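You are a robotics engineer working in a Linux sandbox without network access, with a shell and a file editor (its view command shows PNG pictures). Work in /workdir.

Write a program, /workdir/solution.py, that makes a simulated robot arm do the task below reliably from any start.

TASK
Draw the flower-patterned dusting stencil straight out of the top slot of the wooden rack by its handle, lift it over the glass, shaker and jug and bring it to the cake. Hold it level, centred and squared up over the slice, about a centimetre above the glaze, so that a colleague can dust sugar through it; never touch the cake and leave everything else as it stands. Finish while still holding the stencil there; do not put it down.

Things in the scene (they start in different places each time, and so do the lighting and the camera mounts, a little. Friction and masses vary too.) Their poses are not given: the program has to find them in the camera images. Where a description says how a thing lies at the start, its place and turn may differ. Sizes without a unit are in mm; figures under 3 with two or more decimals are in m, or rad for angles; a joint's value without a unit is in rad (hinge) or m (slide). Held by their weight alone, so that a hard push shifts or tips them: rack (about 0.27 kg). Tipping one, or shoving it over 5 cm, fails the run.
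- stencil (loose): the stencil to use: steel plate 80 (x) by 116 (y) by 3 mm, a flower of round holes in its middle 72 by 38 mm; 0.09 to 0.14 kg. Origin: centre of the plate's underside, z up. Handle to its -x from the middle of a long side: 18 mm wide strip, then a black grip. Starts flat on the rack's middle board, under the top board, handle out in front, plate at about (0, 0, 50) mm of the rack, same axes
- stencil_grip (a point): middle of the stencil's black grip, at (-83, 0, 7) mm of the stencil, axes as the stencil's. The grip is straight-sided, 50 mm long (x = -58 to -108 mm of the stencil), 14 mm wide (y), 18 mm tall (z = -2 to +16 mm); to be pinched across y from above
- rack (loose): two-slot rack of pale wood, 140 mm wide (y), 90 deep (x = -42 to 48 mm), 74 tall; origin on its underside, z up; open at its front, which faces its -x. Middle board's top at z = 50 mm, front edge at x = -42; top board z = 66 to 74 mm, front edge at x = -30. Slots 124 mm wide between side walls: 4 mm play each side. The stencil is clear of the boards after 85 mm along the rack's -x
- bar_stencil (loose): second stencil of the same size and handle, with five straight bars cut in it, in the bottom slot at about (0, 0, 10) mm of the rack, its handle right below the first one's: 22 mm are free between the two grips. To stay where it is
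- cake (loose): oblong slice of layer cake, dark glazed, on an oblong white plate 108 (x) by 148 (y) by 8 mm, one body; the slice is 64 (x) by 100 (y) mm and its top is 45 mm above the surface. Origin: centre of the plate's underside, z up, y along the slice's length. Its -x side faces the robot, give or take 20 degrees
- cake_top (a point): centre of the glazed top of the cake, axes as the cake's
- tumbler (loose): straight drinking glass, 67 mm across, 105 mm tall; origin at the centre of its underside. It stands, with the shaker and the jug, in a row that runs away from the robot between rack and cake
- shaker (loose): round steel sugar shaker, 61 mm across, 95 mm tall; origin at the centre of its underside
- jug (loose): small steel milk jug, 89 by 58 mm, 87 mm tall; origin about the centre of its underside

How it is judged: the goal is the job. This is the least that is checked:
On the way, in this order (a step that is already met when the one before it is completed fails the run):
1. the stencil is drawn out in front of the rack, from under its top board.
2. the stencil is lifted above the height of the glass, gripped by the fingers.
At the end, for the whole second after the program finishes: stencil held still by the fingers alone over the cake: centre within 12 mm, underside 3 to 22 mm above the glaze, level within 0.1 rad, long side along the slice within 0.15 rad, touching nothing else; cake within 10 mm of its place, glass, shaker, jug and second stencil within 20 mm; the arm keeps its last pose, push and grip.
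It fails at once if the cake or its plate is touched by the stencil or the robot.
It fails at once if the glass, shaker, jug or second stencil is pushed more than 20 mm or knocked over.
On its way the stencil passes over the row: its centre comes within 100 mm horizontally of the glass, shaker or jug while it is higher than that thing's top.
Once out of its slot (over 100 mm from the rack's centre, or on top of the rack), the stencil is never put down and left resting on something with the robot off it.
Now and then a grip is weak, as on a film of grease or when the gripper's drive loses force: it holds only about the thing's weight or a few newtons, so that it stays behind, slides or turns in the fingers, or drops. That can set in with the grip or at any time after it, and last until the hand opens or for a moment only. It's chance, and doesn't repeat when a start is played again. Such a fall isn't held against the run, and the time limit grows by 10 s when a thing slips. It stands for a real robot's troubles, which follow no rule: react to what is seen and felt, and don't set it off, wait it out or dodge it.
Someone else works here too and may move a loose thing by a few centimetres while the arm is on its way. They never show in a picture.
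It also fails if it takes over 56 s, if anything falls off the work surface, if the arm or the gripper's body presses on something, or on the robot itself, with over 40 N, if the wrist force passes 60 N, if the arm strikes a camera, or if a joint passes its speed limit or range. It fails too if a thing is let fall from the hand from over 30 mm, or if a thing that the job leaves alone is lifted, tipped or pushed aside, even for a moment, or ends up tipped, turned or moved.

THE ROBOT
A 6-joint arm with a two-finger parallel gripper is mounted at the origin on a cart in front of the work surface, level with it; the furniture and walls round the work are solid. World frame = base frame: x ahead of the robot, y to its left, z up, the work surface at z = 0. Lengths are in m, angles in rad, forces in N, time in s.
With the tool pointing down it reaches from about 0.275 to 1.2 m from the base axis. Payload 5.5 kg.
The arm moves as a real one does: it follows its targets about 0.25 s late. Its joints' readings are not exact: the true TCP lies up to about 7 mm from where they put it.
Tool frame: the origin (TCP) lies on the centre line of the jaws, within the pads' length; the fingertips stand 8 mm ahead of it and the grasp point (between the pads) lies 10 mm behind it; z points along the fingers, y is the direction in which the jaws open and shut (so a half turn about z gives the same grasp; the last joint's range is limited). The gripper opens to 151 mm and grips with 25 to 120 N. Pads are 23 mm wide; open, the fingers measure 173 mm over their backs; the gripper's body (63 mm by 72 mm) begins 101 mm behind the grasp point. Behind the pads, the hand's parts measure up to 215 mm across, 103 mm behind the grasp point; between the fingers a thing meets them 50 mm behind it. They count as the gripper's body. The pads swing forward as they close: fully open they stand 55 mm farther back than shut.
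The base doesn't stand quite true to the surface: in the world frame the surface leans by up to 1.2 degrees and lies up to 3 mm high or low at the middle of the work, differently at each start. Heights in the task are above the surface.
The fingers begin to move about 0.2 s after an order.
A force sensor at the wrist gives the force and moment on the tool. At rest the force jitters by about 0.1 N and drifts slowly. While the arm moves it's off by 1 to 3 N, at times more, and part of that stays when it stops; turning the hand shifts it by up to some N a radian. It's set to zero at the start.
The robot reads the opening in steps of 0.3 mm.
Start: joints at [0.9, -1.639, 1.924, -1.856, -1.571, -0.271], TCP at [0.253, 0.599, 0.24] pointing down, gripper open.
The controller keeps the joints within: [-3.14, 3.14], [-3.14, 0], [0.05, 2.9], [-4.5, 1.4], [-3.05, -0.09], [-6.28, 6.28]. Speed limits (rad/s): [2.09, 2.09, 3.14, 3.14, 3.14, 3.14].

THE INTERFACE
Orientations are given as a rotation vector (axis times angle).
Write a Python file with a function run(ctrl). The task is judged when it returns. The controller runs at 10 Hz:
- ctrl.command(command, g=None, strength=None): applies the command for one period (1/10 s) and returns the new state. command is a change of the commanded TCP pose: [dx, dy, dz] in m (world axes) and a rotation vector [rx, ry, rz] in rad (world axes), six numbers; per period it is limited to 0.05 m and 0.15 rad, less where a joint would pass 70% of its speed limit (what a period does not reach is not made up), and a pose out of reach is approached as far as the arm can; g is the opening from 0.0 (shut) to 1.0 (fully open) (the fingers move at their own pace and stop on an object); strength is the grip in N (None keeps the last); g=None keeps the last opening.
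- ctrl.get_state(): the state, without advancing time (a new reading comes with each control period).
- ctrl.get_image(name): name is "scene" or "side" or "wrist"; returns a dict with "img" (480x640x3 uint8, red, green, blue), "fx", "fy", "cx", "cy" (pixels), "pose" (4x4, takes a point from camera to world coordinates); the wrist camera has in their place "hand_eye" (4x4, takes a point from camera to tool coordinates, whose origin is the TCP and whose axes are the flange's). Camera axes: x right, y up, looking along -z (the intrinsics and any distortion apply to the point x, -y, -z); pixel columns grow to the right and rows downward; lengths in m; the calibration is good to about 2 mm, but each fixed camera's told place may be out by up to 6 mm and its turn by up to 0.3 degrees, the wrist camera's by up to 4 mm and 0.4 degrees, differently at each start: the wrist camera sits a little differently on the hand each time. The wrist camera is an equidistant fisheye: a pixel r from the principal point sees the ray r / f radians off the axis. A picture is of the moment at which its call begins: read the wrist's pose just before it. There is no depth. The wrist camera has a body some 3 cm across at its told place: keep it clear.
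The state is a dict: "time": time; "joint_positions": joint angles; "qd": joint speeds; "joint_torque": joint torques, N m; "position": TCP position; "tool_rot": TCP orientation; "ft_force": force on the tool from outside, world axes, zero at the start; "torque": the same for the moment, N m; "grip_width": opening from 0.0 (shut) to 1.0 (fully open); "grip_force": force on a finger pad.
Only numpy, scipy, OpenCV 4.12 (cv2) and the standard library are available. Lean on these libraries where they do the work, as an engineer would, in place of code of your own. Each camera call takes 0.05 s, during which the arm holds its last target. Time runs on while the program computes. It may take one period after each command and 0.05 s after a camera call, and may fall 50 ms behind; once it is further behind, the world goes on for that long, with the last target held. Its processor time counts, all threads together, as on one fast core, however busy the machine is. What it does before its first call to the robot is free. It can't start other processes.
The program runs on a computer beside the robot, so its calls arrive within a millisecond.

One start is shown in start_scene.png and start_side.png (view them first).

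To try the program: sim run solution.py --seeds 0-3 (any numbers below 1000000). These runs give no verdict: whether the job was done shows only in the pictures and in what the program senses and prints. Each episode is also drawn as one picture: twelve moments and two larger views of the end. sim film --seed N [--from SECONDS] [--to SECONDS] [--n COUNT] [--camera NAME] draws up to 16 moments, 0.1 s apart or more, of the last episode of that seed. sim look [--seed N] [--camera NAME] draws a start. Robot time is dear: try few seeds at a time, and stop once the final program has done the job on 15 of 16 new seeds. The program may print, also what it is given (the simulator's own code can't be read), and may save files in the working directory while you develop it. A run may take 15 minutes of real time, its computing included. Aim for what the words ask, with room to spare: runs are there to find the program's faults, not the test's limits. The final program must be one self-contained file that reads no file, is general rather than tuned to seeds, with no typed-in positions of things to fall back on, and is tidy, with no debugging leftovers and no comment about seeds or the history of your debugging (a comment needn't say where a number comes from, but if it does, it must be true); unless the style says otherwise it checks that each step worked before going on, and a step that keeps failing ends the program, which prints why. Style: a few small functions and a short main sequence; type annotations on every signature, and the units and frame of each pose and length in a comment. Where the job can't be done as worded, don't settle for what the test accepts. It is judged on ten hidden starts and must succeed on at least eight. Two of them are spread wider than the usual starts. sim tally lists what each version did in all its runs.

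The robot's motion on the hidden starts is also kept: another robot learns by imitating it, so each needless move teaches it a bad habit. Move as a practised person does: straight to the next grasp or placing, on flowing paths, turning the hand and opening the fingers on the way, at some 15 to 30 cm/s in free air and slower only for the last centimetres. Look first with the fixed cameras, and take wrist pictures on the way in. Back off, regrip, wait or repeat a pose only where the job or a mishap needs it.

View /workdir/start_scene.png

View /workdir/start_side.png

```bash
cd /workdir; ls -la; sim --help; sim run --help; sim look --help; sim film --help; nproc; python3 -c "import cv2,scipy,numpy;print(cv2.__version__,scipy.__version__,numpy.__version__)"; pip list 2>/dev/null
```

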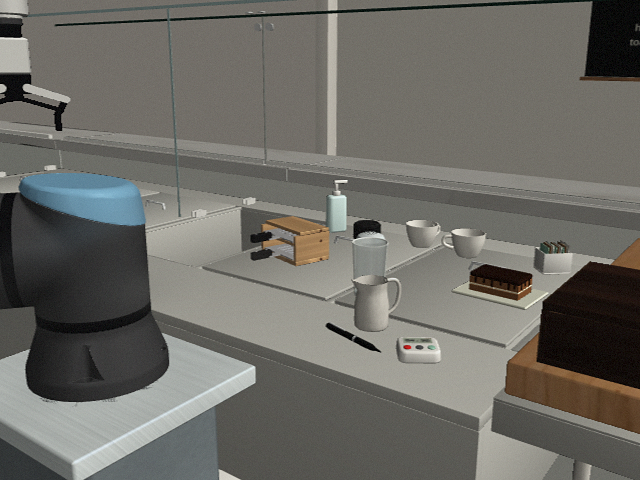

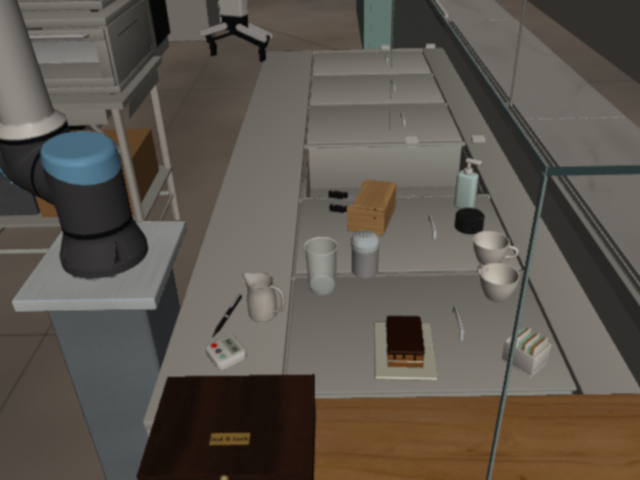

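```text
total 808
drwxr-xr-x  3 agent agent   4096 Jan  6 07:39 .
drwxr-xr-x 23 root  root    4096 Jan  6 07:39 ..
drwxr-xr-x  2 agent agent   4096 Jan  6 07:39 pics
-rw-r--r--  1 agent agent 506723 Jan  1  1970 start_scene.png
-rw-r--r--  1 agent agent 303458 Jan  1  1970 start_side.png
usage: sim [-h] {run,look,film,tally} ...

positional arguments:
  {run,look,film,tally}

options:
  -h, --help            show this help message and exit
usage: sim run [-h] [--seeds SEEDS] [--film] program

positional arguments:
  program

options:
  -h, --help     show this help message and exit
  --seeds SEEDS
  --film
usage: sim look [-h] [--seed SEED] [--camera CAMERA]

options:
  -h, --help       show this help message and exit
  --seed SEED
  --camera CAMERA
usage: sim film [-h] [--seed SEED] [--from START] [--to STOP] [--n N]
                [--camera CAMERA]

options:
  -h, --help       show this help message and exit
  --seed SEED
  --from START
  --to STOP
  --n N
  --camera CAMERA
4
4.12.0 1.16.1 2.3.5
```

```bash
cd /workdir; for s in 1 2 3; do sim look --seed $s; done; sim look --seed 1 --camera wrist; ls -la pics; sim tally
```

```text
picture: /workdir/pics/look_1.png
picture: /workdir/pics/look_2.png
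picture: /workdir/pics/look_3.png
picture: /workdir/pics/look_4.png
total 1844
drwxr-xr-x 2 agent agent   4096 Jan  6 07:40 .
drwxr-xr-x 3 agent agent   4096 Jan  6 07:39 ..
-rw-r--r-- 1 agent agent 501415 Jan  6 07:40 look_1.png
-rw-r--r-- 1 agent agent 504515 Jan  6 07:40 look_2.png
-rw-r--r-- 1 agent agent 511211 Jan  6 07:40 look_3.png
-rw-r--r-- 1 agent agent 355664 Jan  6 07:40 look_4.png
no runs yet
```

View /workdir/pics/look_1.png

View /workdir/pics/look_2.png

View /workdir/pics/look_4.png

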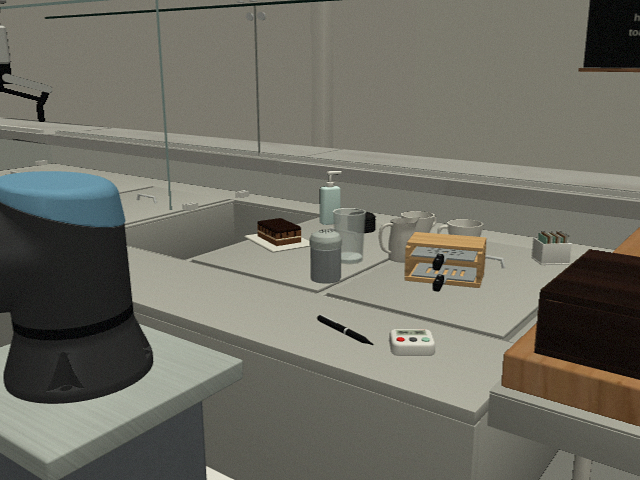

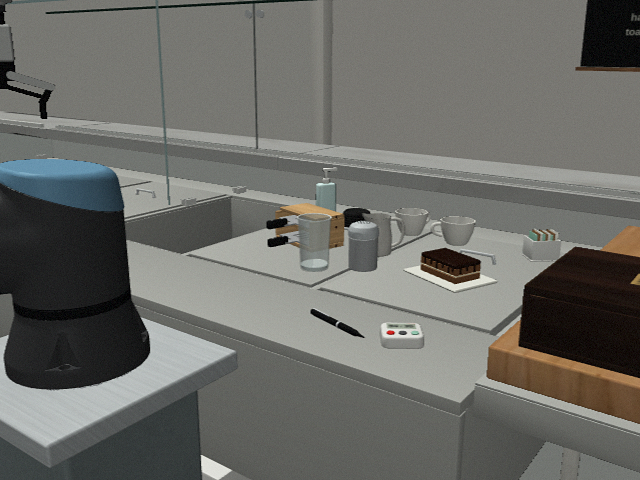

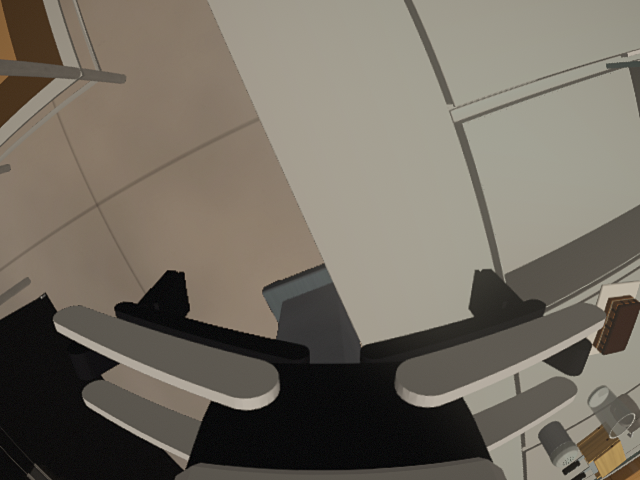

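```bash
cd /workdir; mkdir -p dev data; cat > dev/probe.py <<'E'
import pickle, numpy as np, os, glob
def run(ctrl):
    np.set_printoptions(precision=4, suppress=True)
    d={'state':ctrl.get_state()}
    for n in ('scene','side','wrist'):
        d[n]=ctrl.get_image(n)
        print(n,{k:v for k,v in d[n].items() if k!='img'})
    print(d['state'])
    i=len(glob.glob('/workdir/data/start_*.pkl'))
    pickle.dump(d,open('/workdir/data/start_%d_%d.pkl'%(i,os.getpid()),'wb'))
E
sim run dev/probe.py --seeds 0-1; ls data pics
```

```bash
cd /workdir; for s in 4 5 6 7 8 9 10 11 12 13 14 15; do p=$(sim look --seed $s --camera side | awk '{print $2}'); cp $p data/side_$s.png;  p=$(sim look --seed $s --camera scene | awk '{print $2}'); cp $p data/scene_$s.png; done
python3 -c "
import cv2,numpy as np
for n,(y0,y1,x0,x1) in (('side',(140,420,180,580)),('scene',(130,410,180,580))):
    ims=[cv2.imread(f'data/{n}_{s}.png')[y0:y1,x0:x1] for s in range(4,16)]
    cv2.imwrite(f'data/m_{n}.png',np.vstack([np.hstack(ims[i:i+4]) for i in (0,4,8)]))
"
```

```text
seed 0: ran (1.45 s)
  peaks (forces smoothed over 0.04 s; joint_speed as a share of its limit): {'wrist_N': 0.05, 'joint_speed': 0.0}
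  printed:
    scene {'fx': 656.2262827707306, 'fy': 656.2262827707306, 'cx': 327.8623804440901, 'cy': 240.55146305597998, 'pose': array([[ 0.582 ,  0.2326, -0.7792, -0.4755],
           [-0.8121,  0.1181, -0.5714, -0.7752],
           [-0.0409,  0.9654,  0.2577,  0.3946],
           [ 0.    ,  0.    ,  0.    ,  1.    ]])}
    side {'fx': 604.5727901446111, 'fy': 604.5727901446111, 'cx': 331.72104481358923, 'cy': 236.84737159733783, 'pose': array([[ 0.9992,  0.035 , -0.0169,  0.4986],
           [-0.0329,  0.5282, -0.8485, -1.1488],
           [-0.0208,  0.8484,  0.529 ,  0.7607],
           [ 0.    ,  0.    ,  0.    ,  1.    ]])}
    wrist {'fx': 371.64829954431775, 'fy': 371.64829954431775, 'cx': 322.4305096015478, 'cy': 234.61443350823018, 'hand_eye': array([[-0.0005,  0.949 ,  0.3152,  0.0846],
           [ 1.    ,  0.0008, -0.0009, -0.0064],
           [-0.0011,  0.3152, -0.949 , -0.2158],
           [ 0.    ,  0.    ,  0.    ,  1.    ]])}
    {'time': 0.0, 'joint_positions': array([ 0.9   , -1.6387,  1.9242, -1.8563, -1.5708, -0.271 ]), 'qd': array([ 0.0003, -0.0004, -0.0011, -0.0005, -0.001 , -0.0001]), 'joint_torque': array([ -0.0029, -41.3327, -46.9243,  -4.5053,  -0.0289,   0.0099]), 'position': array([0.253 , 0.5987, 0.24  ]), 'tool_rot': array([ 2.6183,  1.7361, -0.    ]), 'ft_force': array([0., 0., 0.]), 'torque': array([-0.    , -0.0005,  0.0003]), 'grip_force': 0.0, 'grip_width': 0.9990716180371354}
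seed 1: ran (1.45 s)
  peaks (forces smoothed over 0.04 s; joint_speed as a share of its limit): {'wrist_N': 0.04, 'joint_speed': 0.0}
  printed:
    scene {'fx': 656.2262827707306, 'fy': 656.2262827707306, 'cx': 327.8623804440901, 'cy': 240.55146305597998, 'pose': array([[ 0.5869,  0.233 , -0.7754, -0.4526],
           [-0.8095,  0.1535, -0.5666, -0.7519],
           [-0.013 ,  0.9603,  0.2787,  0.4195],
           [ 0.    ,  0.    ,  0.    ,  1.    ]])}
    side {'fx': 604.5727901446111, 'fy': 604.5727901446111, 'cx': 331.72104481358923, 'cy': 236.84737159733783, 'pose': array([[ 0.9996,  0.0292,  0.0043,  0.5291],
           [-0.0129,  0.566 , -0.8243, -1.1344],
           [-0.0265,  0.8239,  0.5661,  0.7948],
           [ 0.    ,  0.    ,  0.    ,  1.    ]])}
    wrist {'fx': 371.64829954431775, 'fy': 371.64829954431775, 'cx': 322.4305096015478, 'cy': 234.61443350823018, 'hand_eye': array([[-0.0005,  0.949 ,  0.3152,  0.0846],
           [ 1.    ,  0.0008, -0.0009, -0.0064],
           [-0.0011,  0.3152, -0.949 , -0.2158],
           [ 0.    ,  0.    ,  0.    ,  1.    ]])}
    {'time': 0.0, 'joint_positions': array([ 0.9   , -1.6387,  1.9242, -1.8563, -1.5708, -0.271 ]), 'qd': array([-0.0004,  0.0006, -0.0015,  0.0002,  0.0007,  0.0011]), 'joint_torque': array([ -0.8782, -39.7355, -47.223 ,  -4.5634,  -0.0178,   0.023 ]), 'position': array([0.253 , 0.5988, 0.24  ]), 'tool_rot': array([-2.6183, -1.7361, -0.    ]), 'ft_force': array([0., 0., 0.]), 'torque': array([0.0061, 0.004 , 0.0023]), 'grip_force': 0.0, 'grip_width': 0.9990716180371354}
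2 run
data:
start_0_931.pkl
start_1_930.pkl

pics:
look_1.png
look_2.png
look_3.png
look_4.png
```

View /workdir/data/m_side.png

View /workdir/data/m_scene.png

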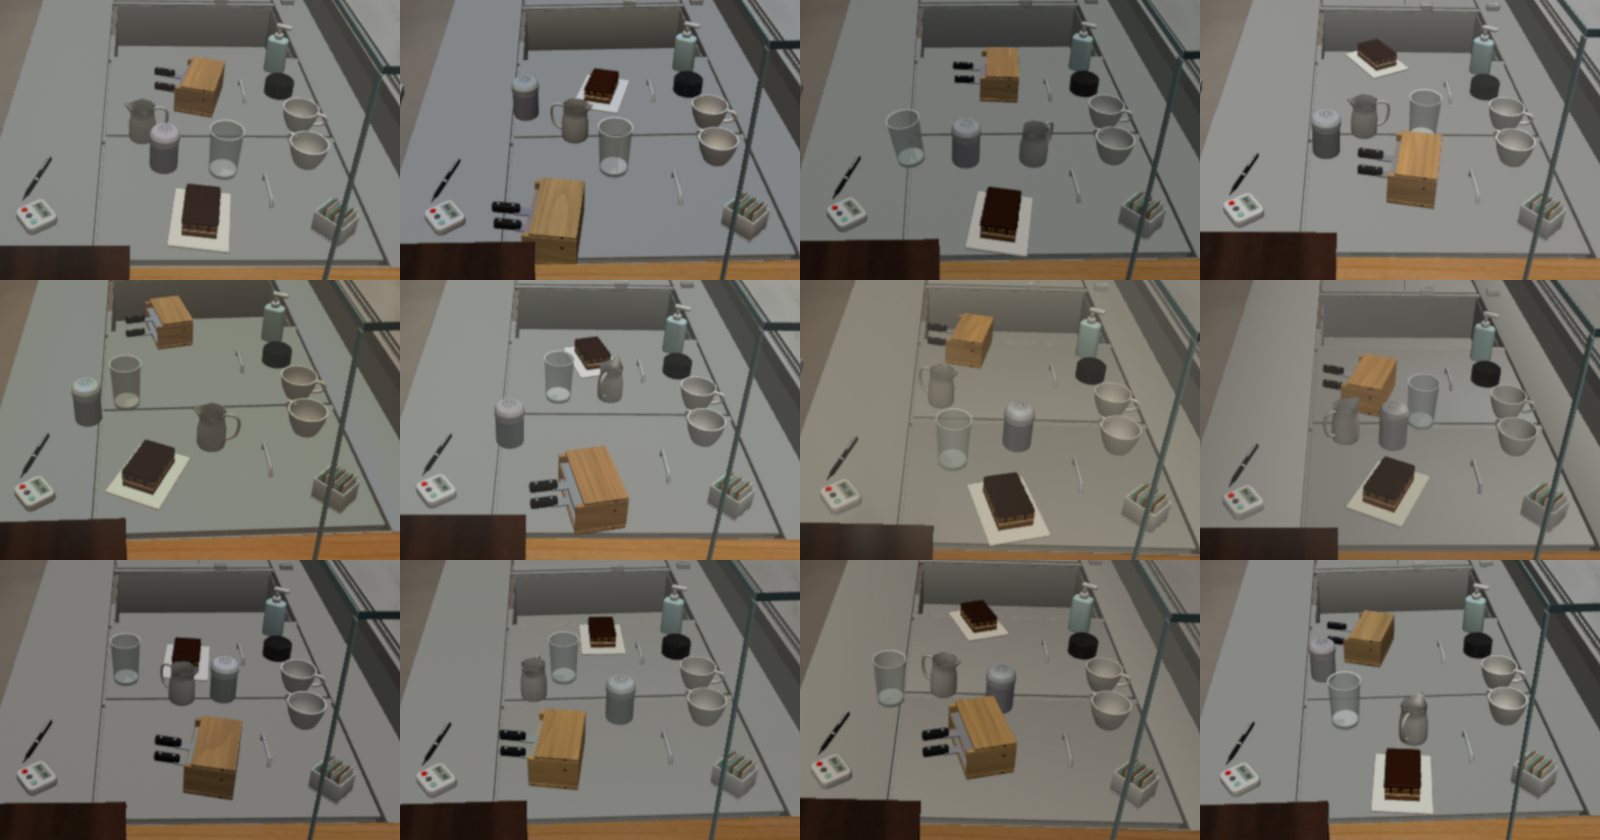

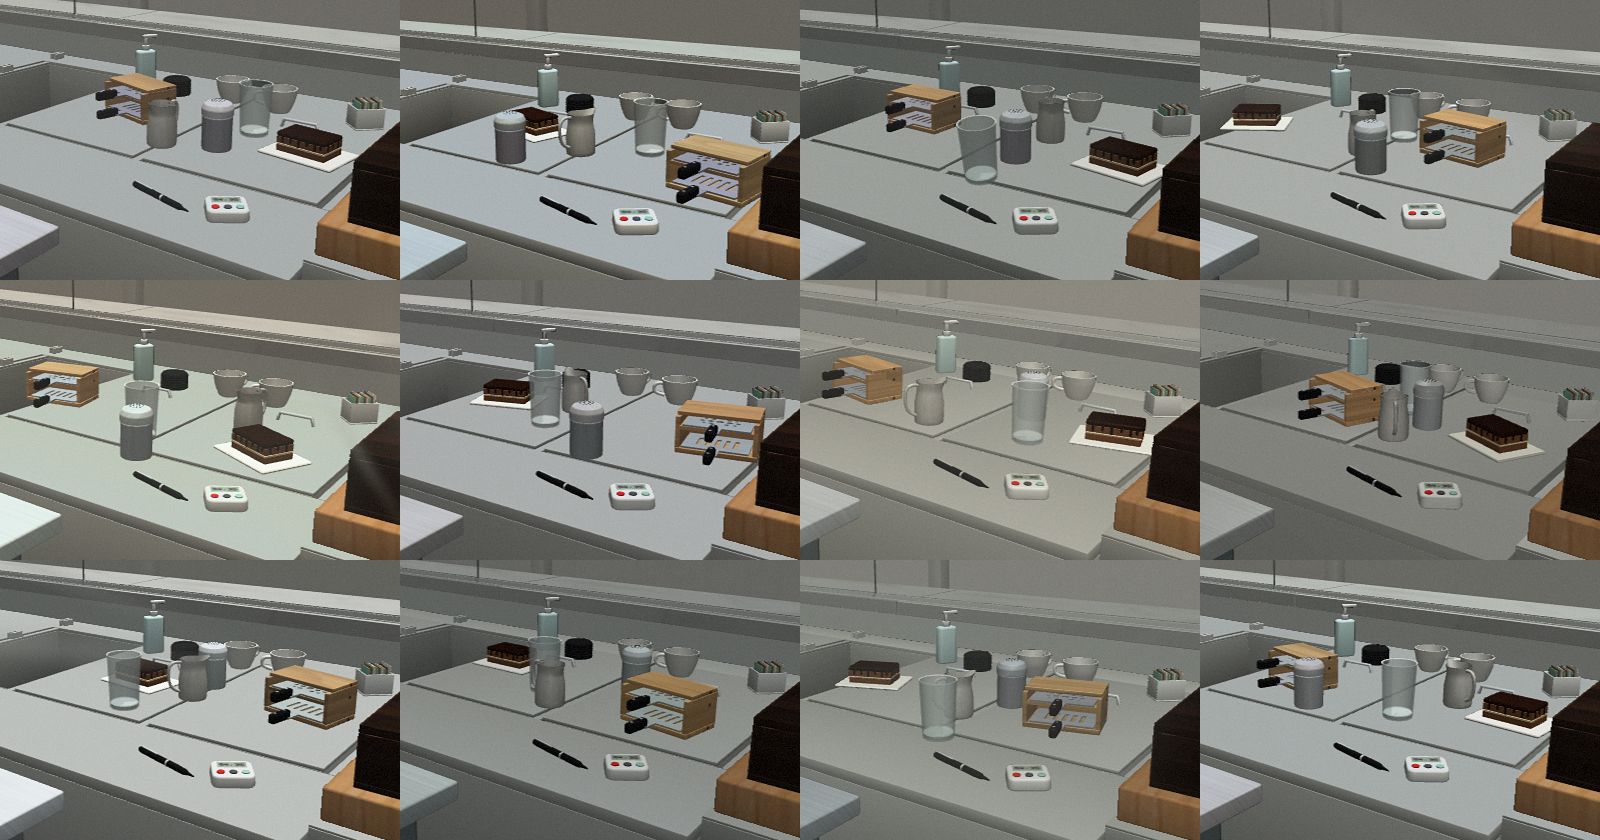

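```bash
cd /workdir; cat > dev/z.py <<'E'
import pickle,glob,cv2,numpy as np
ims=[]
for f in sorted(glob.glob('data/start_*.pkl')):
    d=pickle.load(open(f,'rb'))
    a=d['scene']['img'][180:330,230:560,::-1]; b=d['side']['img'][160:400,220:480,::-1]
    a=cv2.resize(a,None,fx=3,fy=3,interpolation=cv2.INTER_CUBIC); b=cv2.resize(b,(488,450),interpolation=cv2.INTER_CUBIC)
    ims.append(np.hstack([a,b]))
cv2.imwrite('data/z.png',np.vstack(ims))
def back(c,u,v,z):
    r=c['pose'][:3,:3]@np.array([(u-c['cx'])/c['fx'],-(v-c['cy'])/c['fy'],-1]);o=c['pose'][:3,3]
    return (o+r*(z-o[2])/r[2]).round(3)
d=pickle.load(open(sorted(glob.glob('data/start_*.pkl'))[0],'rb'))
c=d['side']
for n,a in dict(rack=(375,193,.074),grip=(338,194,.057),cake=(404,329,.045),jug=(262,312,0),glass=(322,285,0),shaker=(365,268,0),pen=(228,315,0),soap=(465,205,0),box=(315,376,.1)).items(): print(n,back(c,*a))
E
python3 dev/z.py
```

View /workdir/data/z.png

```text
rack [0.627 0.092 0.074]
grip [0.541 0.121 0.057]
cake [ 0.649 -0.34   0.045]
jug [ 0.382 -0.232 -0.   ]
glass [ 0.501 -0.153  0.   ]
shaker [ 0.593 -0.099  0.   ]
pen [ 0.315 -0.238  0.   ]
soap [0.856 0.146 0.   ]
box [ 0.494 -0.495  0.1  ]
```

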